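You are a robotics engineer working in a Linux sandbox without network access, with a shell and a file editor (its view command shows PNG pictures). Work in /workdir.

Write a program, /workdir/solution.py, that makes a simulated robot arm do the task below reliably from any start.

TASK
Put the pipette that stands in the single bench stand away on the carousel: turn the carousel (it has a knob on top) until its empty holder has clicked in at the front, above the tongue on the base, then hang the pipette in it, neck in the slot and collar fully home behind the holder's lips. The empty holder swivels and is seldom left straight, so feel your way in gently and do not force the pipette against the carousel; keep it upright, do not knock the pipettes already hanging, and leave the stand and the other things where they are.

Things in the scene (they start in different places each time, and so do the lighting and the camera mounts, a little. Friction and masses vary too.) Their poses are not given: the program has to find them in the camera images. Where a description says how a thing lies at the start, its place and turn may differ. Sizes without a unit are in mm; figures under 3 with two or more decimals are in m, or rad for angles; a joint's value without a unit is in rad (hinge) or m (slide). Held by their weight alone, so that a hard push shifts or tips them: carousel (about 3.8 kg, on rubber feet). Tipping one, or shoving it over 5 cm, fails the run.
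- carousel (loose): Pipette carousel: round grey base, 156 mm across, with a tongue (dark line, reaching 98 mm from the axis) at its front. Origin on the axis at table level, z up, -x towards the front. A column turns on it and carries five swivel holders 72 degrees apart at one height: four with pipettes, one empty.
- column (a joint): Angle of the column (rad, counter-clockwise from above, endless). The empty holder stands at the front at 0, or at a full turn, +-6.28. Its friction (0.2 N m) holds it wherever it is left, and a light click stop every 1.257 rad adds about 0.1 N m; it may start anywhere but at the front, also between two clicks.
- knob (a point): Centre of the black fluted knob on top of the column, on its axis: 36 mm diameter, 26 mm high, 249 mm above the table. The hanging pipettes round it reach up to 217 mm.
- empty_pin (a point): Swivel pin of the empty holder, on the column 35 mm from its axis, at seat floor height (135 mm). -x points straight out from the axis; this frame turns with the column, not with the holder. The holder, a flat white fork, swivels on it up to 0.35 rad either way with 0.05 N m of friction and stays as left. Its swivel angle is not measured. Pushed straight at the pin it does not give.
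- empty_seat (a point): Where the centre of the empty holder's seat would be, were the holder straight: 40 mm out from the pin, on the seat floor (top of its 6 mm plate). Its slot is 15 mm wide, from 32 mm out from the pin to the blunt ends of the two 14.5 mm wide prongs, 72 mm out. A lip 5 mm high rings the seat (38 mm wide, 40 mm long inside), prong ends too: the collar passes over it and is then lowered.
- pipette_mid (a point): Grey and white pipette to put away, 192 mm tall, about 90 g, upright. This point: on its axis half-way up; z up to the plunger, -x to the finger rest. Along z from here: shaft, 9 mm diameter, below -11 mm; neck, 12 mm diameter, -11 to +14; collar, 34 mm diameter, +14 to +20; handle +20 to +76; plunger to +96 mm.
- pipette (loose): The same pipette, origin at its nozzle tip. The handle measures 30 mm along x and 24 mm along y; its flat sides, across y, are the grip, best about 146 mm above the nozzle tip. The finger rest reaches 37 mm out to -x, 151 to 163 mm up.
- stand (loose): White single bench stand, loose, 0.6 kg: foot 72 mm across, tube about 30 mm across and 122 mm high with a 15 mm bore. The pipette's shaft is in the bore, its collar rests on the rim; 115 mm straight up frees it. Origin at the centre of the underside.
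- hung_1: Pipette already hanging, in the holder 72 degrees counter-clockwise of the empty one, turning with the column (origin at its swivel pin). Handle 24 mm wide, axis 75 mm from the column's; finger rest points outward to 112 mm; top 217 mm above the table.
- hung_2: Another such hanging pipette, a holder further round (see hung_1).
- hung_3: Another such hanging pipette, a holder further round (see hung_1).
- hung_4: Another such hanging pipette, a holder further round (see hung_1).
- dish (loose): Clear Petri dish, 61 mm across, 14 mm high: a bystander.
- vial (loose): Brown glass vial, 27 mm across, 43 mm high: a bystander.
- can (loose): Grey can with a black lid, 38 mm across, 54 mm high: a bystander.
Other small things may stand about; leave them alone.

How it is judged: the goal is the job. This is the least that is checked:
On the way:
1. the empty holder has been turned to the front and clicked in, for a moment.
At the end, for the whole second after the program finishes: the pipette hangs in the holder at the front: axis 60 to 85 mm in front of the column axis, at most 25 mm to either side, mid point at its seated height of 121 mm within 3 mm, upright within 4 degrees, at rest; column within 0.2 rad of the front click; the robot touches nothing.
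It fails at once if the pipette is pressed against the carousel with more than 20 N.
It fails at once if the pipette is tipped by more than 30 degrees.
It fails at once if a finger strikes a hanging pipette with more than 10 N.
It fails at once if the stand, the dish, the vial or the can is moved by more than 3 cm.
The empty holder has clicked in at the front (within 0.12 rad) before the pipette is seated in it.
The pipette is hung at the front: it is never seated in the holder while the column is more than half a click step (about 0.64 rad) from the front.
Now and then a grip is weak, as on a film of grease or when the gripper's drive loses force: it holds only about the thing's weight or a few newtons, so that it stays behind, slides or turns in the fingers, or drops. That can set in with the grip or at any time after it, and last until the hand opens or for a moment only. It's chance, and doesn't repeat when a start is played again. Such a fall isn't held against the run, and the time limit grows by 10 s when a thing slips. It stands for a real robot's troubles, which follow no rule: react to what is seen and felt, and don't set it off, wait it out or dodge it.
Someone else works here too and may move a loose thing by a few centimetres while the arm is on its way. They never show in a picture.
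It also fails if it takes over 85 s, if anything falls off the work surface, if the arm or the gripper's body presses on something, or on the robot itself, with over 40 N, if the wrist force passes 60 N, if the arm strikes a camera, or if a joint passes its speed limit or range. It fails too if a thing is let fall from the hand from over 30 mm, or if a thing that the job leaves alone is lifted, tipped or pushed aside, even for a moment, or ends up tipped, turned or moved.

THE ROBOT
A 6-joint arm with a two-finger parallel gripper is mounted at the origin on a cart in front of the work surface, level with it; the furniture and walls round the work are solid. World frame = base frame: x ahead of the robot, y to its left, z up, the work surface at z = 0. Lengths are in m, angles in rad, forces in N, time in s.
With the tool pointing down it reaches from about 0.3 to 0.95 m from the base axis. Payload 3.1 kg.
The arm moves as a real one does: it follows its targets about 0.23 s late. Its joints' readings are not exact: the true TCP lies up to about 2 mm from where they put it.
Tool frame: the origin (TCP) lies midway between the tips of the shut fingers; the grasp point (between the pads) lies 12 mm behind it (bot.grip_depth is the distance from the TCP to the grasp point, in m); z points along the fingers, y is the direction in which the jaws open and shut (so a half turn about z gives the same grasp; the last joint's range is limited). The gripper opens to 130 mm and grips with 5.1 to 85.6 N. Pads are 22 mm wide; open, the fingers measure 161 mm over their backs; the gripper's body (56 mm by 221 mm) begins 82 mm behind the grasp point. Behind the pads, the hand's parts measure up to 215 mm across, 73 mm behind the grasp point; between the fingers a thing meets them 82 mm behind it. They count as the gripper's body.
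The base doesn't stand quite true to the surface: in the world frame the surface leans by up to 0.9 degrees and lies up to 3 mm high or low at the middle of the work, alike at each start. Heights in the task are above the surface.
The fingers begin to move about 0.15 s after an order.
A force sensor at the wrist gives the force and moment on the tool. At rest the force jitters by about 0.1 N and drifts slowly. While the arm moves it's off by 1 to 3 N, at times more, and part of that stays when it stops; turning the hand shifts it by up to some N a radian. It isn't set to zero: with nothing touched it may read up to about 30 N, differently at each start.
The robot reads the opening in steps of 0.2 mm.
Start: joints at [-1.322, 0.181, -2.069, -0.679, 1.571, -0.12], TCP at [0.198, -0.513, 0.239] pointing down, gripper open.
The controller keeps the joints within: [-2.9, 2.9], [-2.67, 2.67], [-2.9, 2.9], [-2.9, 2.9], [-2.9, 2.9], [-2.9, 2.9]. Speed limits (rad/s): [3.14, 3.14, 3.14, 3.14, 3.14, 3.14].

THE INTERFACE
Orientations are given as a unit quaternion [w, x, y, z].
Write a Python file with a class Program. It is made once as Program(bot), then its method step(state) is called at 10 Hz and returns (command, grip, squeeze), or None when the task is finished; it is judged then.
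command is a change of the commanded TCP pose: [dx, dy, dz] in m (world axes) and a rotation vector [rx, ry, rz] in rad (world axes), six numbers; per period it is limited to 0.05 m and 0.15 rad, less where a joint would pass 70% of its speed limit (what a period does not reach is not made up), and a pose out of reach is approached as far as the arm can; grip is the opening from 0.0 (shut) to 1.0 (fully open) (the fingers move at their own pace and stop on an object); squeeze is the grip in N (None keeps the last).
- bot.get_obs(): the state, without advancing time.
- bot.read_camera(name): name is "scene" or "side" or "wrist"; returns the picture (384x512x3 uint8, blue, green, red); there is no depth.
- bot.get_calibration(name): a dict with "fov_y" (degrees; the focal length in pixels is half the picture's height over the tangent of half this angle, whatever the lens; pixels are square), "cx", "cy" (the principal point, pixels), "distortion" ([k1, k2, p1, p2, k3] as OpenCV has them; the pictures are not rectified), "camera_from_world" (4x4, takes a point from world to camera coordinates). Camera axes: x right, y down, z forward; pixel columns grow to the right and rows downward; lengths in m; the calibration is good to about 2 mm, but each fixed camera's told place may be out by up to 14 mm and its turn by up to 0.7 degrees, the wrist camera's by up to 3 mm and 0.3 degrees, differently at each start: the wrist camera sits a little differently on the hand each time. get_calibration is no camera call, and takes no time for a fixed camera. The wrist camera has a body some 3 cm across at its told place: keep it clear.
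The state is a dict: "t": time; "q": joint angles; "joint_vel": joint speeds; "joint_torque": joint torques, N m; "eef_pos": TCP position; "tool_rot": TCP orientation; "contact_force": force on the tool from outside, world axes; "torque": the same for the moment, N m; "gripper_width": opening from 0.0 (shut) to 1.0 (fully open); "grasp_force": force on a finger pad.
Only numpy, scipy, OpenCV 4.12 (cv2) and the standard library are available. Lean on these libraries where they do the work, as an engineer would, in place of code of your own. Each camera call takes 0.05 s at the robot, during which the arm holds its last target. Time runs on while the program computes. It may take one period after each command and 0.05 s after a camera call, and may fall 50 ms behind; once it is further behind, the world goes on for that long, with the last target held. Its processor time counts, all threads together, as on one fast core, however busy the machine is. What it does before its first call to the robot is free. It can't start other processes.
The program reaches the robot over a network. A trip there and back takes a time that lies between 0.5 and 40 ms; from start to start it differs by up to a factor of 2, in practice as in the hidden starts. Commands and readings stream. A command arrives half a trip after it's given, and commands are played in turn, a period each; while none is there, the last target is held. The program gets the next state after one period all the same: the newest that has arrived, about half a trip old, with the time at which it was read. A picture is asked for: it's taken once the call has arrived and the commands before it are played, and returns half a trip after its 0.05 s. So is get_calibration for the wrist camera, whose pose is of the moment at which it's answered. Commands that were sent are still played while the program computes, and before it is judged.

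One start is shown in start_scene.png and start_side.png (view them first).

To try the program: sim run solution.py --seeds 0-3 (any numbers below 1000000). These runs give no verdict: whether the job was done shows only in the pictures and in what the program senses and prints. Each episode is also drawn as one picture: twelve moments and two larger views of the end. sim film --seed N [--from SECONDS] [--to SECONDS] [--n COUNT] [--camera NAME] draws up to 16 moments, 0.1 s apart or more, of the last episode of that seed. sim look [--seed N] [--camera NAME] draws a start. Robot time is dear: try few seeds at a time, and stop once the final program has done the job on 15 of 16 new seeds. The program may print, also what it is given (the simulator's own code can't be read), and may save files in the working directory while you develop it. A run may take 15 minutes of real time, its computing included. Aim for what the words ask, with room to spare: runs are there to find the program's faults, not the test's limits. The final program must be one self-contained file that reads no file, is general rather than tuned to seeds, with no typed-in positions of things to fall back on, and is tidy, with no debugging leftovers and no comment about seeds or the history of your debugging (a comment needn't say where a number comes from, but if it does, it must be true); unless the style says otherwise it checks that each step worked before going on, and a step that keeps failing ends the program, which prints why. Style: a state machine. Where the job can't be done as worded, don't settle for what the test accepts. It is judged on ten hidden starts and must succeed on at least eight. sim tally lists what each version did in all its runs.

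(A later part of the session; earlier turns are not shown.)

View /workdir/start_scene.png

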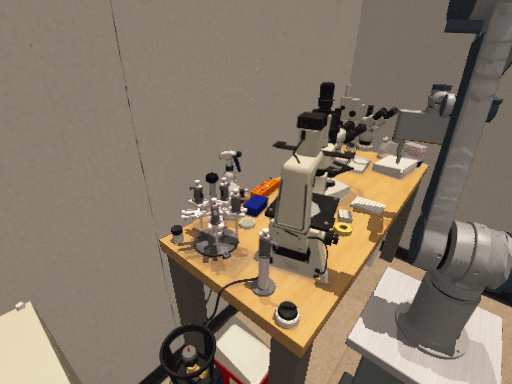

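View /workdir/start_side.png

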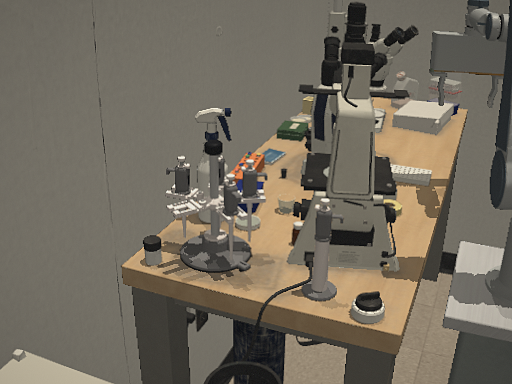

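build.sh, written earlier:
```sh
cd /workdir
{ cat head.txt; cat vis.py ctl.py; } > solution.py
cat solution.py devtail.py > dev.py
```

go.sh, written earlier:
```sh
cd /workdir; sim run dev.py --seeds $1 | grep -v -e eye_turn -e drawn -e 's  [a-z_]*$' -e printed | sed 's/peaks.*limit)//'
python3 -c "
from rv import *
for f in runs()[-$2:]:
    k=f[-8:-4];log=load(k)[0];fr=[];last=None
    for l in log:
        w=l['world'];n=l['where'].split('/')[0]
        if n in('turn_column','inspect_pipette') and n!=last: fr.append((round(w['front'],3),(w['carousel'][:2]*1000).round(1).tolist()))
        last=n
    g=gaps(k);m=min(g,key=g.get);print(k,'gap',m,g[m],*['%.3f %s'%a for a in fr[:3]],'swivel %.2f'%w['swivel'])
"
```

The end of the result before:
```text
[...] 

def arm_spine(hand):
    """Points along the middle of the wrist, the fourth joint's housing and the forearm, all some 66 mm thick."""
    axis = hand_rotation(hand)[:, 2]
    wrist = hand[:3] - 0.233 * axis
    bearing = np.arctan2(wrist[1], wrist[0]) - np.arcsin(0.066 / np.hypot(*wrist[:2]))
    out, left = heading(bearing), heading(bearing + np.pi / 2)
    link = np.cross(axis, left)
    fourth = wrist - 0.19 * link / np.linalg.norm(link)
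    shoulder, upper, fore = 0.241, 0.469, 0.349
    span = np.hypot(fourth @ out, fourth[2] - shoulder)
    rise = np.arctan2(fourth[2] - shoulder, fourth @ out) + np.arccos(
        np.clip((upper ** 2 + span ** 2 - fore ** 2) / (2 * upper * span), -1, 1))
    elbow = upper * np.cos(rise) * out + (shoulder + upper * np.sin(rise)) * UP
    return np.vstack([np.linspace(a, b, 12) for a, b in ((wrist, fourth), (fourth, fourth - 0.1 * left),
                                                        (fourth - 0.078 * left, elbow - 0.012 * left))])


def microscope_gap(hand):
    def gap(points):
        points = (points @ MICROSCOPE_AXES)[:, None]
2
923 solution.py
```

```bash
cd /workdir && cat build.sh go.sh && cat solution.py | sed -n 1,420p
```

```bash
cd /workdir && cat solution.py | sed -n 421,930p
```

```text
cd /workdir
{ cat head.txt; cat vis.py geo.py ctl.py; } > solution.py
cat solution.py devtail.py > dev.py
cd /workdir; sim run dev.py --seeds $1 | grep -v -e eye_turn -e drawn -e 's  [a-z_]*$' -e printed | sed 's/peaks.*limit)//'
python3 -c "
from rv import *
for f in runs()[-$2:]:
    k=f[-8:-4];log=load(k)[0];fr=[];last=None
    for l in log:
        w=l['world'];n=l['where'].split('/')[0]
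        if n in('turn_column','inspect_pipette') and n!=last: fr.append((round(w['front'],3),(w['carousel'][:2]*1000).round(1).tolist()))
        last=n
    g=gaps(k);m=min(g,key=g.get);print(k,'gap',m,g[m],*['%.3f %s'%a for a in fr[:3]],'swivel %.2f'%w['swivel'])
"
"""Turn the pipette carousel until its empty holder is at the front, and hang the pipette from the stand in it.

Things are found by fitting their known outlines to the edges in wrist camera pictures. The hand works
tilted, because held upright its body and the wrist would meet the microscope next to the work.
"""
from collections import Counter, deque

import cv2
import numpy as np
from scipy.optimize import least_squares
from scipy.spatial.transform import Rotation as Rot

MM = 1e-3
UP = np.array([0.0, 0.0, 1.0])


class Failure(Exception):
    """The job cannot go on."""


def heading(angle):
    return np.array([np.cos(angle), np.sin(angle), 0.0])


def rot_z(angle):
    """Rotation about z, or a stack of them."""
    rot = np.zeros(np.shape(angle) + (3, 3))
    rot[..., 0, 0] = rot[..., 1, 1] = np.cos(angle)
    rot[..., 1, 0] = np.sin(angle)
    rot[..., 0, 1], rot[..., 2, 2] = -rot[..., 1, 0], 1.0
    return rot


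def rot_vec(vector):
    return cv2.Rodrigues(np.asarray(vector, float))[0]


def wrap(angle):
    return (angle + np.pi) % (2 * np.pi) - np.pi


# ---------------------------------------------------------------- outlines

DARK, NEUTRAL, WHITE = range(3)  # picture channels: high inside an outline, low outside


class Outline:
    """Points round the top of an upright prism, with their outward normals. Given in mm."""

    def __init__(self, channel, top, wall, *pieces):
        xy, normals = (np.vstack(a) for a in zip(*pieces))
        self.channel, self.wall = channel, wall * MM
        self.points = np.c_[xy, np.full(len(xy), top)] * MM
        self.normals = np.c_[normals, np.zeros(len(xy))]

    def seen_from(self, camera, rot, origin):
        """World points and normals of the silhouette: a wall that faces the camera ends at its foot."""
        points, normals = self.points @ rot.mT + origin[..., None, :], self.normals @ rot.mT
        facing = ((camera - points) * normals).sum(-1) > 0
        return points - facing[..., None] * self.wall * rot[..., None, :, 2], normals


def arc(radius, count, start=0.0, stop=2 * np.pi, centre=(0, 0)):
    angles = start + (stop - start) * (np.arange(count) + 0.5) / count
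    normals = np.c_[np.cos(angles), np.sin(angles)]
    return centre + radius * normals, normals


def line(a, b, count):
    """A straight edge, with the inside to the left of a -> b."""
    a, step = np.array(a, float), np.subtract(b, a)
    normal = np.array([step[1], -step[0]]) / np.hypot(*step)
    return a + step * (np.arange(count)[:, None] + 0.5) / count, np.tile(normal, (count, 1))


KNOB = Outline(DARK, 257.5, 16.3, arc(18, 48))
BASE = Outline(NEUTRAL, 7, 5, arc(78, 60))
TONGUE_FEET = Outline(NEUTRAL, 5, 4, arc(7, 6, -2.6, -0.3, (91, -8)), line((98, -6), (98, 6), 4), arc(7, 6, 0.3, 2.6, (91, 8)))
TONGUE_LINE = Outline(DARK, 7.5, 0, line((75, -1.3), (91, -1.3), 6), line((91, 1.3), (75, 1.3), 6))
FORK = Outline(WHITE, 140, 11, line((24, -22), (71, -22), 14), line((71, 22), (24, 22), 14),
               line((72, -21), (72, -8.5), 5), line((72, 8.5), (72, 21), 5),
               line((71, -7.5), (62, -7.5), 3), line((62, 7.5), (71, 7.5), 3))
SLOT = Outline(WHITE, 135, 6, line((59, -7.5), (34, -7.5), 8), line((32, -6), (32, 6), 5), line((34, 7.5), (59, 7.5), 8))
CAP = Outline(WHITE, 192, 3, arc(8, 20))
REST = Outline(NEUTRAL, 160, 3, line((-19, 5.5), (-31, 5.5), 7), line((-36.5, 4), (-36.5, -4), 4),
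               line((-31, -5.5), (-19, -5.5), 7))
# The black display, drawn on the handle's +x face.
DISPLAY = Outline(DARK, 15, 0, line((-3.5, 131.7), (3.5, 131.7), 12), line((4.5, 133), (4.5, 152), 6),
                  line((3.5, 153), (-3.5, 153), 12), line((-4.5, 152), (-4.5, 133), 6))
X_FACE = np.array([[0.0, 0.0, 1.0], [1.0, 0.0, 0.0], [0.0, 1.0, 0.0]])
FOOT = Outline(NEUTRAL, 6, 5, arc(36, 36))
TUBE = Outline(NEUTRAL, 100, 50, arc(15, 16))
COLLAR = Outline(DARK, 116, 6, arc(17, 16))


class View:
    """One wrist picture, with the pose of the hand that took it."""

    LAST_ROW = 268  # the gripper's body hides the rows below

    def __init__(self, picture, calibration, state):
        blue, green, red = cv2.split(cv2.GaussianBlur(picture.astype(np.float32), (0, 0), 0.6))
        self.channels = (-np.log(green + 25) / 0.5, (blue - red) / (blue + red + 20) / 0.12,
                         np.arcsinh((2 * blue - red) / 150) / 0.3)
        self.focal = picture.shape[0] / 2 / np.tan(np.radians(calibration["fov_y"]) / 2)
        self.centre = np.array([calibration["cx"], calibration["cy"]])
        self.distortion = calibration["distortion"]
        self.told = np.linalg.inv(calibration["camera_from_world"])
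        self.hand = Rot.from_quat(state["tool_rot"], scalar_first=True).as_matrix(), state["eef_pos"]

    def camera(self, world):
        """Rotation and position of the camera, with the error of its mount taken out."""
        rot, origin = self.told[:3, :3], self.told[:3, 3]
        return rot @ rot_vec(world["eye_turn"]), origin + rot @ world["eye_shift"]

    def project(self, points, camera):
        local = (points - camera[1]) @ camera[0]
        xy = local[..., :2] / np.maximum(local[..., 2:], 0.01)
        r2 = np.minimum((xy * xy).sum(-1, keepdims=True), 1.5)
        k1, k2, _, _, k3 = self.distortion
        return self.centre + self.focal * xy * (1 + r2 * (k1 + r2 * (k2 + r2 * k3)))

    def sample(self, channel, pixels):
        """Values at the pixels; NaN outside the useful part of the picture."""
        grid = pixels.astype(np.float32).reshape(len(pixels), -1, 2)
        values = cv2.remap(self.channels[channel][:self.LAST_ROW], grid, None, cv2.INTER_LINEAR, borderValue=np.nan)
        return values.reshape(pixels.shape[:-1])

    def contrast(self, world, outline, rot, origin, reach):
        """From -1 to 1: how well the outline shows at one origin or at each of many."""
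        camera = self.camera(world)
        points, normals = outline.seen_from(camera[1], rot, origin)
        inside, outside = (self.sample(outline.channel, self.project(points + side * reach * normals, camera))
                           for side in (-1, 1))
        return np.nan_to_num(np.tanh(inside - outside)).mean(-1)

    def edges(self, world, outline, rot, origin, reach):
        """Picture edges within reach (m) of the outline: which points have one, its pixel and its normal."""
        camera = self.camera(world)
        points, normals = outline.seen_from(camera[1], rot, origin)
        pixels = self.project(points, camera)
        along = self.project(points + MM * np.cross(rot[:, 2], normals), camera) - pixels
        across = np.c_[-along[:, 1], along[:, 0]] / np.linalg.norm(along, axis=1, keepdims=True)
        width = max(2.0, reach * self.focal / np.linalg.norm(points[0] - camera[1]))
        steps = np.arange(-np.ceil(width) - 1, np.ceil(width) + 1.1, 0.5)
        profile = self.sample(outline.channel, pixels[:, None] + steps[:, None] * across[:, None])
        slope, steps = np.nan_to_num(profile[:, :-2] - profile[:, 2:]), steps[1:-1]
        middle = slope[:, 1:-1]
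        peaks = (middle >= slope[:, :-2]) & (middle > slope[:, 2:]) & (middle > 0.15)
        best = 1 + np.argmax(peaks * np.tanh(2 * middle) * np.exp(-(steps[1:-1] / width) ** 2), axis=1)
        found = np.flatnonzero(peaks.any(1))
        a, b, c = (slope[found, best[found] + k] for k in (-1, 0, 1))
        offset = steps[best[found]] + 0.25 * (a - c) / (a - 2 * b + c)
        return found, pixels[found] + offset[:, None] * across[found], across[found]


# Errors of the camera's mount and the lean of the bench: expected to be zero, with these spreads.
SMALL_ERRORS = dict(eye_turn=np.array([0.003, 0.003, 0.01]), eye_shift=0.0015, lean=0.01)


# Each of these lists (outline, rotation, origin) for a thing, given the estimates in `world`.

def upright(world, yaw):
    return rot_vec([*world["lean"], 0.0]) @ rot_z(yaw)


def knob_parts(world):
    return [(KNOB, upright(world, 0.0), world["carousel"])]


def axis_parts(world):
    return knob_parts(world) + [(BASE, upright(world, 0.0), world["carousel"])]


def tongue_parts(world):
    return [(outline, upright(world, world["front"]), world["carousel"]) for outline in (TONGUE_FEET, TONGUE_LINE)]


def base_parts(world):
    return axis_parts(world)[1:] + tongue_parts(world)


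def holder_parts(world):
    pin = world["carousel"] + upright(world, world["column"]) @ [0.035, 0, 0]
    return [(outline, upright(world, world["column"] + world["swivel"]), pin) for outline in (FORK, SLOT)]


def carousel_parts(world):
    return knob_parts(world) + base_parts(world) + holder_parts(world)


def pipette_parts(world):
    return [(outline, upright(world, world["pipette_yaw"]), world["pipette"]) for outline in (CAP, REST)]


def stand_parts(world):
    return [(FOOT, upright(world, 0.0), world["stand"])]


def handle_parts(rot, nozzle):
    """What shows of a pipette from the side opposite its finger rest."""
    return [(DISPLAY, rot @ X_FACE, nozzle)]


def match(views, world, parts, reach=1.5 * MM):
    """Mean contrast of a thing's outlines over the views."""
    scores = [view.contrast(world, *part, reach) for view in views for part in parts(world)]
    return sum(scores) / len(scores)


def search(views, world, parts, reach, **candidates):
    """Set the named estimates to the combination of candidates that matches best."""
    picks = np.indices([len(values) for values in candidates.values()]).reshape(len(candidates), -1)
    trials = {name: values[pick] for (name, values), pick in zip(candidates.items(), picks)}
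    best = np.argmax(match(views, {**world, **trials}, parts, reach))
    world.update({name: values[best] for name, values in trials.items()})


def places(centre, reach, step):
    """A level grid of positions round a centre."""
    x, y = np.meshgrid(*(np.arange(-r, r + step / 2, step) for r in np.broadcast_to(reach, 2)))
    return centre + np.c_[x.ravel(), y.ravel(), np.zeros(x.size)]


def refine(views, world, parts, reaches=(4 * MM, 2 * MM, MM), **spreads):
    """Fit the named estimates to the picture edges; a spread says how far each may be expected to move."""
    start = {name: world[name] * (name not in SMALL_ERRORS) for name in spreads}
    cuts = np.cumsum([np.size(value) for value in start.values()])

    def varied(x):
        return {**world, **{name: start[name] + np.multiply(spreads[name], dx.reshape(np.shape(start[name])))
                            for name, dx in zip(spreads, np.split(x, cuts))}}

    def misfit(x):
        trial, errors = varied(x), []
        placed = parts(trial)
        for view, view_edges in zip(views, edges):
            camera = view.camera(trial)
            points = np.vstack([outline.seen_from(camera[1], rot, origin)[0] for outline, rot, origin in placed])
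            found, pixels, across = view_edges
            errors.append(((view.project(points[found], camera) - pixels) * across).sum(1))
        errors = np.concatenate(errors)
        return np.r_[0.4 * np.sign(errors) * np.sqrt(np.log1p((errors / scale) ** 2)), x]

    x = np.concatenate([np.ravel((world[name] - start[name]) / spreads[name]) for name in spreads])
    for reach in reaches:
        trial, edges, scale = varied(x), [], 0.3 + 0.3 * reach / MM
        placed = parts(trial)
        firsts = np.cumsum([0] + [len(part[0].points) for part in placed])
        for view in views:
            found, pixels, across = zip(*(view.edges(trial, *part, reach) for part in placed))
            edges.append((np.concatenate([f + i for f, i in zip(found, firsts)]), np.vstack(pixels), np.vstack(across)))
        x += least_squares(lambda dx: misfit(x + dx), np.zeros_like(x), x_scale=2.0, max_nfev=6, ftol=1e-3).x
    world.update(varied(x))


# ---------------------------------------------------------------- clearance

# A hand pose is (x, y, z, yaw, tilt): the grasp point, and the hand tilted about its jaw axis so that
# its body, camera side first, leans towards the heading `yaw`.

def pose(point, yaw, tilt):
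    return np.r_[point, yaw, tilt]


def hand_rotation(hand):
    return rot_z(hand[3]) @ rot_vec([0.0, hand[4], 0.0]) @ np.diag([1.0, -1.0, -1.0])


def backed_off(hand, distance):
    return pose(hand[:3] - distance * hand_rotation(hand)[:, 2], *hand[3:])


def aimed(target, distance, yaw, tilt):
    """The hand pose that puts a target in the middle of what the wrist camera sees."""
    rot = hand_rotation(pose(target, yaw, tilt))
    return pose(target - rot @ [0.066 - 0.1 * distance, -0.015, distance - 0.165], yaw, tilt)


def lattice(xs, ys, zs):
    return np.stack(np.meshgrid(xs, ys, zs), -1).reshape(-1, 3) * MM


def hand_points(opening):
    """Points about the grasp point on the body, finger carriages, fingers and camera, for an opening in mm."""
    return np.vstack([lattice([-28, -9, 9, 28], np.linspace(-111, 111, 17), [-82]),
                      lattice([-28, 28], np.linspace(-111, 111, 17), np.linspace(-100, -180, 5)),
                      lattice([-14, 14], np.outer([-1, 1], opening / 2 + np.linspace(0, 42, 4)), [-73]),
                      lattice([-12, 12], np.outer([-1, 1], [opening / 2, opening / 2 + 16]), np.linspace(12, -63, 6)),
                      lattice([50, 85], [-35, 5], [-148, -182])])


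AJAR, WIDE = 0.036, 0.090  # openings for letting go and for reaching round a thing
HAND_AJAR, HAND_WIDE = hand_points(AJAR / MM), hand_points(WIDE / MM)

# The microscope is a fixture of the bench: keep-out boxes (low and high corners) in axes turned by 15 degrees.
MICROSCOPE_AXES = rot_z(np.radians(15))
MICROSCOPE = np.array([[[0.344, -0.150, 0.0], [0.413, -0.080, 0.459]],
                       [[0.342, -0.180, 0.0], [0.415, 0.005, 0.362]],
                       [[0.338, -0.180, 0.0], [0.425, 0.014, 0.270]],
                       [[0.335, -0.300, 0.0], [0.430, 0.021, 0.200]],
                       [[0.270, -0.195, 0.3], [0.500, -0.140, 0.340]],
                       [[0.280, -0.250, 0.0], [0.475, -0.040, 0.200]]])


def distance_outside(excess):
    """Signed distance, from how far a point lies beyond each of a solid's faces."""
    return np.linalg.norm(np.maximum(excess, 0), axis=-1) + np.minimum(excess.max(-1), 0)


def arm_spine(hand):
    """Points along the middle of the wrist, the fourth joint's housing and the forearm, all some 66 mm thick."""
    axis = hand_rotation(hand)[:, 2]
    wrist = hand[:3] - 0.233 * axis
    bearing = np.arctan2(wrist[1], wrist[0]) - np.arcsin(0.066 / np.hypot(*wrist[:2]))
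    out, left = heading(bearing), heading(bearing + np.pi / 2)
    link = np.cross(axis, left)
    fourth = wrist - 0.19 * link / np.linalg.norm(link)
    shoulder, upper, fore = 0.241, 0.469, 0.349
    span = np.hypot(fourth @ out, fourth[2] - shoulder)
    rise = np.arctan2(fourth[2] - shoulder, fourth @ out) + np.arccos(
        np.clip((upper ** 2 + span ** 2 - fore ** 2) / (2 * upper * span), -1, 1))
    elbow = upper * np.cos(rise) * out + (shoulder + upper * np.sin(rise)) * UP
    return np.vstack([np.linspace(a, b, 12) for a, b in ((wrist, fourth), (fourth, fourth - 0.1 * left),
                                                        (fourth - 0.078 * left, elbow - 0.012 * left))])


def microscope_gap(hand):
    def gap(points):
        points = (points @ MICROSCOPE_AXES)[:, None]
        return distance_outside(np.maximum(MICROSCOPE[:, 0] - points, points - MICROSCOPE[:, 1])).min()

    return min(gap(arm_spine(hand)) - 0.033, gap(hand[:3] + HAND_WIDE @ hand_rotation(hand).T))


def carousel_gap(hand, world):
    """Gap between the hand and the knob, the column and the two pipettes beside the empty holder."""
    points = hand[:3] + HAND_AJAR @ hand_rotation(hand).T - world["carousel"]
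    posts = [(np.zeros(3), 0.019, 0.236, 0.262), (np.zeros(3), 0.011, 0.0, 0.25)]
    for side in (-1, 1):
        out = heading(world["column"] + side * 2 * np.pi / 5)
        posts += [(0.075 * out, 0.017, 0.0, 0.206), (0.075 * out, 0.009, 0.0, 0.217), (0.104 * out, 0.009, 0.0, 0.188)]
    return min(distance_outside(np.c_[np.hypot(*(points - centre)[:, :2].T) - radius,
                                      np.maximum(low - points[:, 2], points[:, 2] - top)]).min()
               for centre, radius, low, top in posts)


def free_yaws(point, tilt):
    """The range of yaws, round the best one, that keeps 18 mm from the microscope, or at a pinch 6 mm."""
    yaws = np.radians(np.arange(-50, 126, 5))
    gaps = np.array([microscope_gap(pose(point, yaw, tilt)) for yaw in yaws])
    margin = np.clip(gaps.max() - 0.015, 0.006, 0.018)
    low = high = np.argmax(gaps)
    while low > 0 and gaps[low - 1] > margin:
        low -= 1
    while high < len(yaws) - 1 and gaps[high + 1] > margin:
        high += 1
    if low == high:
        raise Failure("there is no room for the hand beside the microscope")
    return yaws[low], yaws[high]


# ---------------------------------------------------------------- the job

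PERIOD = 0.1
STROKE = 0.130  # widest opening of the jaws
OVER_MICROSCOPE = [(0.26, -0.38, 0.59, -0.4, 0.0), (0.45, 0.12, 0.59, 1.3, 0.0)]
WORK_MIDDLE, WORK_REACH = np.array([0.53, 0.13, 0.0]), (0.3, 0.17)  # the end of the bench, which is searched
OVERVIEW = aimed(WORK_MIDDLE + 0.13 * UP, 0.45, 1.75, 0.3)

KNOB_GRIP, KNOB_TILT = 0.253, 0.38       # height above the bench; the tilts keep the wrist off the microscope
HANDLE_GRIP, HANDLE_TILT = 0.156, 0.61   # height above the nozzle
CAP_GRIP = 0.1965
KNOB_PRESS = 15.0
FRONT_TOLERANCE = 0.05
TWIST_LOSS = 0.015                       # of each bite, in the give of the wrist and the pads
IN_STAND, SEATED, CARRIED = 0.012, 0.025, 0.148  # heights of the nozzle
ENTERING = SEATED + 0.033                # so that the thin shaft, not the neck, goes through the slot
SLOT_END, SEAT, BEFORE_SLOT = 0.036, 0.0403, 0.088  # the pipette's axis, from the swivel pin
SHAFT_PLAY = 0.003                       # to either side in the slot
SIDE_TRIES = np.array([0.0, 3.5, -3.5, 7.0, -7.0]) * MM  # after meeting the end of a prong


class Program:
    """A state machine. A state is a generator that yields once a period and returns the next state."""

    MOST_VISITS = 5

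    def __init__(self, bot):
        cv2.setNumThreads(1)
        self.bot = bot
        self.world = dict(eye_turn=np.zeros(3), eye_shift=np.zeros(3), lean=np.zeros(2),
                          front=0.0, column=0.0, swivel=0.0, pipette_yaw=0.0)
        self.survey_views = []    # taken since anything was last moved
        self.holder_views = []    # taken since the holder was last moved or touched
        self.front_view = None    # a fresh view of both the carousel and the stand
        self.misses = 0
        self.opening, self.squeeze = STROKE, 20.0
        self.forces = deque(maxlen=4)
        self.hand = self.commanded = self.state = None
        self.machine = self.run()

    def step(self, state):
        self.state = state
        self.forces.append(state["contact_force"])
        if self.hand is None:
            self.take_up_position()
            self.hand = self.measured()
        try:
            next(self.machine)
        except StopIteration:
            return None
        return self.command(), self.opening / STROKE, self.squeeze

    def run(self):
        state, visits = self.cross_bench, Counter()
        try:
            while state:
                name = state.__name__
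                visits[name] += 1
```

```text
                if visits[name] > self.MOST_VISITS:
                    raise Failure(f"{name} has been tried {self.MOST_VISITS} times without getting further")
                self.say(name)
                state = yield from state()
            self.say("Done: the pipette hangs in the holder at the front.")
        except Failure as failure:
            self.say(f"Stopped: {failure}.")

    def say(self, text):
        print(f"{self.state['t']:5.1f} s  {text}")

    # ------------------------------------------------------------ motion

    @property
    def up(self):
        return upright(self.world, 0.0)[:, 2]

    def above(self, name, height):
        return self.world[name] + height * self.up

    def shifted(self, shift):
        return self.hand + np.r_[shift, 0.0, 0.0]

    def tool_pose(self):
        return Rot.from_quat(self.state["tool_rot"], scalar_first=True).as_matrix(), self.state["eef_pos"]

    def take_up_position(self):
        """With the arm at rest and free, count further commands from where it really is."""
        self.commanded = self.tool_pose()

    def measured(self):
        rot, tcp = self.tool_pose()
        level = upright(self.world, 0.0).T @ rot
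        return pose(tcp - self.bot.grip_depth * rot[:, 2], np.arctan2(level[0, 1], -level[1, 1]),
                    np.arctan2(-level[2, 0], -level[2, 2]))

    def command(self):
        rot = upright(self.world, 0.0) @ hand_rotation(self.hand)
        tcp = self.hand[:3] + self.bot.grip_depth * rot[:, 2]
        old_rot, old_tcp = self.commanded
        shift, turn = tcp - old_tcp, Rot.from_matrix(rot @ old_rot.T).as_rotvec()
        share = 1 / max(1, np.linalg.norm(shift) / 0.05, np.linalg.norm(turn) / 0.15)
        self.commanded = rot_vec(share * turn) @ old_rot, old_tcp + share * shift
        return share * np.r_[shift, turn]

    def force(self):
        return np.mean(self.forces, axis=0)

    def width(self):
        return self.state["gripper_width"] * STROKE

    def wait(self, seconds):
        for _ in range(round(seconds / PERIOD)):
            yield

    def settle(self):
        yield from self.wait(0.4)
        for _ in range(6):
            if np.abs(self.state["joint_vel"]).max() < 0.008:
                break
            yield

    def steps(self, goal, speed, turn_rate, ramp):
        """Steps from the present pose to a goal, eased in and out over `ramp` periods."""
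        change = np.subtract(goal, self.hand)
        count = max(np.linalg.norm(change[:3]) / speed, np.linalg.norm(change[3:]) / turn_rate) / PERIOD
        weights = np.convolve(np.ones(max(1, int(np.ceil(count)))), np.ones(ramp))
        return weights[:, None] / weights.sum() * change

    def move(self, goal, speed=0.3, turn_rate=1.3, ramp=3):
        """Move where nothing should be in the way."""
        free = self.state["contact_force"]
        for change in self.steps(goal, speed, turn_rate, ramp):
            self.hand = self.hand + change
            yield
            if np.linalg.norm(self.state["contact_force"] - free) > 16:
                self.hand = self.measured() - 2 * change
                yield from self.wait(0.5)
                raise Failure("the hand met something on its way")

    def feel(self, point, speed, limit=1.6):
        """Move slowly. On meeting more than `limit` newtons give way and return where that was, else None."""
        start, free = self.hand[:3], self.force()
        way = (point - start) / np.linalg.norm(point - start)
        for change in [*self.steps(pose(point, *self.hand[3:]), speed, 1.0, 2), *np.zeros((3, 5))]:
            self.hand = self.hand + change
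            yield
            extra = self.state["contact_force"] - free
            if -extra @ way > limit or np.linalg.norm(extra) > 3 * limit:
                stop = start + (self.measured()[:3] - start) @ way * way
                self.hand = pose(stop - 1.5 * MM * way, *self.hand[3:])
                yield
                return stop
        return None

    def twist(self, angle, free):
        """Turn the hand about the upright. It presses down, so that the carousel's feet hold and only the column
        turns, and yields sideways, so as not to rock it."""
        lowest = self.hand[2] - 0.008
        self.hand = self.shifted(-0.004 * UP)
        yield from self.wait(0.3)
        for change in [*self.steps(self.hand + [0, 0, 0, angle, 0], 1.0, 0.85, 4), *np.zeros((4, 5))]:
            extra = self.state["contact_force"] - free - KNOB_PRESS * UP
            if np.linalg.norm(extra) > 25:
                return
            change[:3] = np.clip(0.06 * MM * (extra - np.clip(extra, -4.0, 4.0)), -0.6 * MM, 0.6 * MM)
            change[2] = max(change[2], lowest - self.hand[2])
            self.hand = self.hand + change
            yield

    def grip(self, squeeze, narrowest, widest):
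        """Shut the jaws; true if they stop on something of the expected width."""
        self.opening, self.squeeze = 0.0, squeeze
        yield from self.wait(0.3)
        for _ in range(10):
            before = self.width()
            yield
            if abs(self.width() - before) < 0.3 * MM:
                break
        return narrowest < self.width() < widest

    def let_go(self, opening):
        self.opening = opening
        for _ in range(10):
            yield
            if self.width() > opening - 3 * MM:
                break

    # ------------------------------------------------------------ finding things

    def picture(self):
        return View(self.bot.read_camera("wrist"), self.bot.get_calibration("wrist"), self.bot.get_obs())

    def look(self, hand=None, **pace):
        if hand is not None:
            yield from self.move(hand, **pace)
        yield from self.settle()
        return self.picture()

    def find_carousel(self, view):
        """Roughly, by its black knob over its round base."""
        search([view], self.world, axis_parts, 5 * MM, carousel=places(WORK_MIDDLE, WORK_REACH, 5 * MM))
        refine([view], self.world, axis_parts, (8 * MM, 4 * MM), carousel=[0.01, 0.01, 0.001])

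    def find_stand(self, views, centre, reach):
        """Roughly, by the tube, the pipette's collar and its cap over the round foot."""
        def parts(world):
            rot, nozzle = upright(world, 0.0), world["stand"] + IN_STAND * self.up
            return stand_parts(world) + [(TUBE, rot, world["stand"]), (COLLAR, rot, nozzle), (CAP, rot, nozzle)]

        candidates = places(np.r_[centre[:2], self.world["carousel"][2]], reach, 6 * MM)
        beside_carousel = np.linalg.norm(candidates - self.world["carousel"], axis=1) > 0.125
        search(views, self.world, parts, 4 * MM, stand=candidates[beside_carousel])
        refine(views, self.world, lambda w: parts(w)[::3], (6 * MM, 3 * MM), stand=[0.01, 0.01, 0.001])
        self.world["pipette"] = self.above("stand", IN_STAND)

    def calibrate(self):
        """Views of the same things from several sides give the camera's mount and the bench's lean."""
        refine(self.survey_views, self.world, lambda w: axis_parts(w) + stand_parts(w), (6 * MM, 3 * MM, 1.5 * MM),
               carousel=0.005, stand=0.005, **SMALL_ERRORS)

    def measure_carousel(self, top_views, front_view):
        """Fit axis, tongue, column and swivel; true if the views agree with the fit."""
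        world, views, turn = self.world, [*top_views, front_view], np.arange(0, 2 * np.pi, 0.04)
        search(views, world, holder_parts, 3 * MM, column=turn, swivel=np.arange(-0.36, 0.37, 0.06))
        search([front_view, front_view, *views], world, tongue_parts, 1.8 * MM, front=np.arange(0, 2 * np.pi, 0.01))
        refine(views, world, carousel_parts, carousel=[0.002, 0.002, 0.001], front=0.1, column=0.1, swivel=0.1)
        return (all(match([view], world, knob_parts) > 0.45 for view in top_views)
                and match(top_views, world, holder_parts) > 0.35
                and match([front_view], world, tongue_parts) > 0.25)

    def measure_pipette(self, views):
        """Fit the pipette in its stand; true if every view agrees with the fit."""
        world = self.world
        search(views, world, pipette_parts, 3 * MM, pipette_yaw=np.arange(-np.pi, np.pi, 0.08))
        refine(views, world, lambda w: pipette_parts(w) + stand_parts(w),
               pipette=[0.003, 0.003, 0.0007], stand=[0.003, 0.003, 0.0007], pipette_yaw=0.1)
        return all(match([view], world, parts) > 0.3 for view in views for parts in (pipette_parts, stand_parts))

    def displacement(self, view, parts, name, reach=0.06):
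        """How far from its estimate a thing shows in one view."""
        trial = dict(self.world)
        search([view], trial, parts, 3 * MM, **{name: places(trial[name], reach, 3 * MM)})
        refine([view], trial, parts, **{name: [0.004, 0.004, 1e-6]})
        return trial[name] - self.world[name]

    def carousel_moved(self, view):
        """Check the carousel in a view taken with the pipette in hand, and follow it if it has been moved."""
        world = self.world
        shift = self.displacement(view, carousel_parts, "carousel")
        if np.linalg.norm(shift) < 5 * MM:
            return False
        self.say(f"  the carousel has moved by {np.linalg.norm(shift) / MM:.0f} mm")
        front = world["front"]
        world["carousel"] = world["carousel"] + shift
        search([view], world, tongue_parts, 1.8 * MM, front=front + np.arange(-0.4, 0.41, 0.01))
        refine([view], world, base_parts, carousel=[0.002, 0.002, 1e-6], front=0.05)
        world["column"] += world["front"] - front
        self.holder_views = []
        return True

    def measure_holder(self, view):
        """Add a view to those of the holder, and fit it again."""
        world = self.world
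        self.holder_views.append(view)
        search(self.holder_views, world, holder_parts, 2 * MM, swivel=np.arange(-0.4, 0.41, 0.02))
        refine(self.holder_views, world, carousel_parts, (3 * MM, 1.5 * MM, MM),
               carousel=[0.002, 0.002, 0.0003], front=0.02, column=0.01, swivel=0.05)
        return match([view], world, holder_parts, 2 * MM) > 0.2

    def held_parts(self, view):
        """The pipette in the hand: `held` is where it was taken, `slide` and `pitch` how it has slipped since."""
        def parts(world):
            hand_rot, tcp = view.hand
            about_y = X_FACE.T @ rot_z(world["pitch"] - HANDLE_TILT) @ X_FACE
            rot = hand_rot @ np.diag([1.0, -1.0, -1.0]) @ about_y
            below = np.multiply.outer(HANDLE_GRIP + world["slide"], UP) - world["held"]
            return handle_parts(rot, tcp - self.bot.grip_depth * hand_rot[:, 2] - (rot @ below[..., None])[..., 0])
        return parts

    def still_held(self, view):
        """True if the pipette is still in the fingers. A slip is noted, to be allowed for, and the grip tightened."""
        world, trial, parts = self.world, dict(self.world), self.held_parts(view)
        search([view], trial, parts, 1.5 * MM, slide=np.arange(-0.015, 0.045, MM / 2))
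        refine([view], trial, parts, (5 * MM, 2 * MM, MM, MM), slide=0.02, pitch=0.5)
        if self.width() < 3 * MM or match([view], trial, parts) < 0.45:
            return False
        if abs(trial["slide"] - world["slide"]) > 1.2 * MM or abs(trial["pitch"] - world["pitch"]) > 0.04:
            self.say(f"  the pipette has slid {trial['slide'] / MM:.1f} mm and turned {trial['pitch']:.2f} rad in the fingers")
            world["slide"] = trial["slide"]
            world["pitch"] = trial["pitch"] if abs(trial["pitch"]) > 0.03 else 0.0
            self.squeeze = 60.0
        return True

    def look_holding(self, hand=None, **pace):
        """Look, at a place where the pipette cannot be got back if it has fallen."""
        view = yield from self.look(hand, **pace)
        if not self.still_held(view):
            raise Failure("the pipette has slipped out of the fingers")
        return view

    # ------------------------------------------------------------ the slot

    def at_slot(self, distance, height, aside=0.0, yaw=None):
        """The pose that holds the pipette upright at a distance from the pin along the slot, the nozzle at a height."""
        _, rot, pin = holder_parts(self.world)[0]
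        return pose(pin + rot @ [distance, aside, height + HANDLE_GRIP + self.world["slide"]],
                    self.hand[3] if yaw is None else yaw, HANDLE_TILT - self.world["pitch"])

    def in_slot(self, point):
        """Distance, height and side offset of the pipette for a grasp point: the inverse of at_slot."""
        _, rot, pin = holder_parts(self.world)[0]
        distance, aside, height = (point - pin) @ rot
        return distance, height - HANDLE_GRIP - self.world["slide"], aside

    def hanging_yaw(self):
        """The hand's yaw that leaves most room on the way in and at the seat."""
        def room(yaw):
            hand = self.at_slot(SEAT, SEATED, yaw=yaw)
            return min(microscope_gap(hand), microscope_gap(self.at_slot(BEFORE_SLOT, ENTERING, yaw=yaw)),
                       1.5 * carousel_gap(hand, self.world))

        yaw = max(np.radians(np.arange(60, 111, 2.5)), key=room)
        if room(yaw) < 3 * MM:
            raise Failure("there is no room for the hand between the carousel and the microscope")
        return yaw

    # ------------------------------------------------------------ states: turning the carousel

    def cross_bench(self):
        for waypoint in OVER_MICROSCOPE:
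            yield from self.move(waypoint, speed=0.47)
        return self.survey

    def survey(self):
        world = self.world
        self.opening = STROKE
        overview = yield from self.look(OVERVIEW, ramp=4)
        self.take_up_position()
        self.find_carousel(overview)
        # From low on the open side of the bench the tongue shows under the holders.
        front_view = yield from self.look(aimed(self.above("carousel", 0.09) + 0.06 * heading(2.6), 0.4, 2.15, 0.36))
        top_views = []
        for yaw, tilt in ((1.4, 0.0), (-0.1, 0.15)):
            top_views.append((yield from self.look(aimed(self.above("carousel", 0.16), 0.34, yaw, tilt))))
        search(top_views, world, knob_parts, 4 * MM, carousel=places(world["carousel"], 0.05, 3 * MM))
        self.survey_views = [overview, front_view, *top_views]
        self.find_stand(self.survey_views[:3], WORK_MIDDLE, WORK_REACH)
        self.calibrate()
        return self.turn_column if self.measure_carousel(top_views, front_view) else self.survey

    def turn_column(self):
        """Turn the knob, in as many bites as the room beside the microscope calls for."""
        world = self.world
        angle = wrap(world["front"] - world["column"])
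        low, high = free_yaws(self.above("carousel", KNOB_GRIP), KNOB_TILT)
        bites = int(np.ceil(abs(angle) / (high - low)))
        first = (low + high - angle / bites) / 2
        after = self.check_column
        self.opening = 0.11
        yield from self.move(pose(self.above("carousel", KNOB_GRIP + 0.05), first, KNOB_TILT))
        for _ in range(bites):
            view = yield from self.look(pose(self.above("carousel", KNOB_GRIP), first, KNOB_TILT), speed=0.12)
            shift = self.displacement(view, knob_parts, "carousel")
            if np.linalg.norm(shift) > 5 * MM:
                self.say("  the carousel has moved")
                after = self.survey
                break
            self.survey_views.append(view)
            self.hand = self.shifted(shift)
            free = self.force()
            if (yield from self.grip(35.0, 0.030, 0.042)):
                yield from self.twist(angle / bites + np.copysign(TWIST_LOSS, angle), free)
            yield from self.let_go(0.065)
        self.opening = STROKE
        yield from self.move(self.shifted(0.05 * UP))
        return after

    def check_column(self):
        world = self.world
        top_view = yield from self.look(aimed(self.above("carousel", 0.16) + 0.05 * heading(world["front"]), 0.32, 1.3, 0.0))
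        between = (self.above("carousel", 0.13) + self.above("stand", 0.13)) / 2
        self.front_view = yield from self.look(aimed(between, 0.38, 1.6, 0.25))
        self.holder_views = [top_view, self.front_view]
        self.survey_views += self.holder_views
        if np.linalg.norm(self.displacement(top_view, knob_parts, "carousel")) > 5 * MM:
            return self.survey
        self.calibrate()
        if not self.measure_carousel([top_view], self.front_view):
            return self.survey
        error = wrap(world["column"] - world["front"])
        self.say(f"  the empty holder is {error:+.3f} rad from the front")
        return self.turn_column if abs(error) > FRONT_TOLERANCE else self.inspect_pipette

    # ------------------------------------------------------------ states: taking the pipette

    def inspect_pipette(self):
        self.opening = STROKE
        view = self.front_view or (yield from self.look(OVERVIEW))
        self.front_view = None
        self.find_stand([view], self.world["stand"], 0.07)
        close_view = yield from self.look(pose(self.above("pipette", 0.25), 1.1, 0.0))
        return self.next_for_pipette() if self.measure_pipette([view, close_view]) else self.inspect_pipette

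    def next_for_pipette(self):
        low, high = free_yaws(self.above("pipette", HANDLE_GRIP), HANDLE_TILT)
        return self.grasp_pipette if low <= self.world["pipette_yaw"] <= high else self.swing_pipette

    def swing_pipette(self):
        """Turn the pipette in its stand by its cap, until its flat sides can be taken clear of the microscope."""
        world = self.world
        cap = self.above("pipette", CAP_GRIP)
        low, high = free_yaws(cap, 0.0)
        wanted = max(free_yaws(self.above("pipette", HANDLE_GRIP), HANDLE_TILT)[0] + 0.2, 0.7)
        angle = np.clip(wrap(wanted - world["pipette_yaw"]), low - high, high - low)
        first = (low + high - angle) / 2
        self.opening = WIDE
        yield from self.move(pose(cap + 0.025 * self.up, first, 0.0))
        view = yield from self.look(pose(cap, first, 0.0), speed=0.1)
        in_place = np.linalg.norm(self.displacement(view, pipette_parts, "pipette")) < 4 * MM
        if in_place and (yield from self.grip(6.0, 0.012, 0.020)):
            yield from self.move(pose(cap, first + angle, 0.0), turn_rate=1.1)
            yield from self.wait(0.3)
        yield from self.let_go(AJAR)
        self.opening = WIDE
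        view = yield from self.look(self.shifted(0.04 * self.up))
        return self.next_for_pipette() if in_place and self.measure_pipette([view]) else self.inspect_pipette

    def grasp_pipette(self):
        world = self.world
        grasp = pose(self.above("pipette", HANDLE_GRIP), world["pipette_yaw"], HANDLE_TILT)
        self.opening = WIDE
        yield from self.move(backed_off(grasp, 0.04) + pose(0.025 * UP, 0.0, 0.0))
        view = yield from self.look(grasp, speed=0.12)
        shift = self.displacement(view, lambda w: handle_parts(upright(w, w["pipette_yaw"]), w["pipette"]), "pipette", 0.009)
        if np.linalg.norm(self.displacement(view, stand_parts, "stand")) < 5 * MM and np.linalg.norm(shift) < 8 * MM:
            across = heading(world["pipette_yaw"] + np.pi / 2)
            self.hand = self.shifted(shift @ across * across)
            if (yield from self.grip(25.0, 0.022, 0.027)):
                view = self.picture()
                world.update(held=np.zeros(3), slide=0.0, pitch=0.0)
                refine([view], world, self.held_parts(view), held=[0.003, 0.002, 0.003])
                return self.lift_pipette
        yield from self.back_away()
        return self.inspect_pipette

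    def back_away(self):
        if self.width() < AJAR:
            yield from self.let_go(AJAR)
        yield from self.move(backed_off(self.hand, 0.07), speed=0.15)
        self.opening = STROKE

    def lift_pipette(self):
        """Lift in stages. While the shaft is still in the bore, a poor grip is given up and taken again."""
        world, start = self.world, self.hand
        for lift in (0.014, 0.09):
            view = yield from self.look(start + pose(lift * self.up, 0.0, 0.0), speed=0.12)
            held = self.still_held(view)
            if not held or world["slide"] or world["pitch"] or self.state["grasp_force"] < self.squeeze / 2:
                self.say("  the grip is weak: setting the pipette down")
                if self.width() > 3 * MM:
                    drop = world["slide"] if held else 0.03
                    yield from self.move(start + pose(min(lift, drop + 0.004) * self.up, 0.0, 0.0), speed=0.08)
                    yield from self.settle()
                yield from self.back_away()
                return self.inspect_pipette
        yield from self.move(start + pose((CARRIED - IN_STAND) * self.up, 0.0, 0.0), speed=0.12)
        return self.carry

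    # ------------------------------------------------------------ states: hanging it

    def carry(self):
        goal = self.at_slot(BEFORE_SLOT + 0.008, CARRIED, yaw=self.hanging_yaw())
        view = yield from self.look_holding(goal, speed=0.2, ramp=4)
        self.carousel_moved(view)
        self.measure_holder(view)
        return self.line_up

    def line_up(self):
        aside = SIDE_TRIES[self.misses]
        view = yield from self.look_holding(self.at_slot(BEFORE_SLOT, ENTERING, aside, self.hanging_yaw()), speed=0.12)
        moved = self.carousel_moved(view)
        if not self.measure_holder(view) or moved:
            return self.line_up
        yield from self.move(self.at_slot(BEFORE_SLOT, ENTERING, aside), speed=0.1, ramp=1)
        return self.enter_slot

    def enter_slot(self):
        """Feel along the slot until the shaft meets its end, and step back to the middle of the seat."""
        aside = SIDE_TRIES[self.misses]
        stop = yield from self.feel(self.at_slot(SLOT_END - 0.005, ENTERING, aside)[:3], 0.018)
        distance = SLOT_END if stop is None else self.in_slot(stop)[0]
        self.say("  felt nothing" if stop is None else f"  stopped {distance / MM:.1f} mm from the pin")
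        if distance > SLOT_END + 0.005:
            before = self.world["slide"], self.world["pitch"]
            view = yield from self.look_holding()
            if not self.carousel_moved(view) and before == (self.world["slide"], self.world["pitch"]):
                self.misses += 1
            return self.withdraw
        yield from self.move(self.at_slot(distance + SEAT - SLOT_END, ENTERING, aside), speed=0.03, ramp=1)
        return self.lower_pipette

    def lower_pipette(self):
        """Lower until the collar rests; let go only if that is on the seat floor of a carousel still in its place."""
        view = yield from self.look()
        if not self.still_held(view):
            return self.release
        if self.carousel_moved(view):
            return self.withdraw
        distance, height, aside = self.in_slot(self.hand[:3])
        yield from self.move(self.at_slot(distance, height, aside), turn_rate=0.3, ramp=1)
        stop = yield from self.feel(self.at_slot(distance, SEATED - 0.005, aside)[:3], 0.009)
        slide = self.world["slide"]
        view = yield from self.look()
        if not self.still_held(view):
            return self.release
        if self.carousel_moved(view):
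            return self.withdraw
        if stop is None or self.world["slide"] != slide:
            stop = self.measured()[:3]
        height = self.in_slot(stop)[1] - SEATED
        self.say(f"  stopped {height / MM:+.1f} mm above the seat")
        if abs(height) < 2.8 * MM:
            return self.release
        return self.centre_in_slot if height > 0.015 else self.withdraw

    def centre_in_slot(self):
        """The neck has met the slot's edge. Nudge the holder towards straight; the shaft's play then gives the middle."""
        distance, _, aside = self.in_slot(self.hand[:3])
        play = -np.copysign(SHAFT_PLAY, self.world["swivel"])
        for offset in (0.0, 2 * play, play):
            yield from self.move(self.at_slot(distance, ENTERING, aside + offset), speed=0.015, ramp=1)
            yield from self.wait(0.4)
        self.world["swivel"] += play / distance
        return self.lower_pipette

    def withdraw(self):
        """Up and out of the holder, to try again."""
        self.holder_views = []
        distance, height, aside = self.in_slot(self.hand[:3])
        if height < ENTERING - 2 * MM:
            yield from self.move(self.at_slot(distance, ENTERING, aside), speed=0.06)
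        yield from self.move(self.at_slot(max(distance, BEFORE_SLOT), ENTERING, aside), speed=0.06)
        return self.line_up

    def release(self):
        """Let go, and see from two sides that the pipette stands on the seat."""
        world = self.world
        distance, _, aside = self.in_slot(self.hand[:3])
        seat = self.at_slot(distance, SEATED, aside)[:3] - (HANDLE_GRIP + world["slide"]) * self.up
        world.update(pipette=seat, pipette_yaw=self.hand[3])
        yield from self.back_away()
        views = [(yield from self.look())]
        views.append((yield from self.look(aimed(self.above("pipette", 0.19), 0.27, 1.4, 0.0))))
        refine(views, world, pipette_parts, pipette=0.003, pipette_yaw=0.1)
        off = world["pipette"] - seat
        self.say(f"  the plunger is {np.hypot(*off[:2]) / MM:.1f} mm beside and {off[2] / MM:+.1f} mm above its place")
        if match(views, world, pipette_parts) < 0.15 or np.linalg.norm(off) > 6 * MM:
            raise Failure("the pipette does not stand upright on the seat")
        ahead, aside, _ = (world["pipette"] - world["carousel"]) @ upright(world, world["front"])
        if not (0.06 < ahead < 0.085 and abs(aside) < 0.025):
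            raise Failure("the pipette does not hang at the front")
        return None
```

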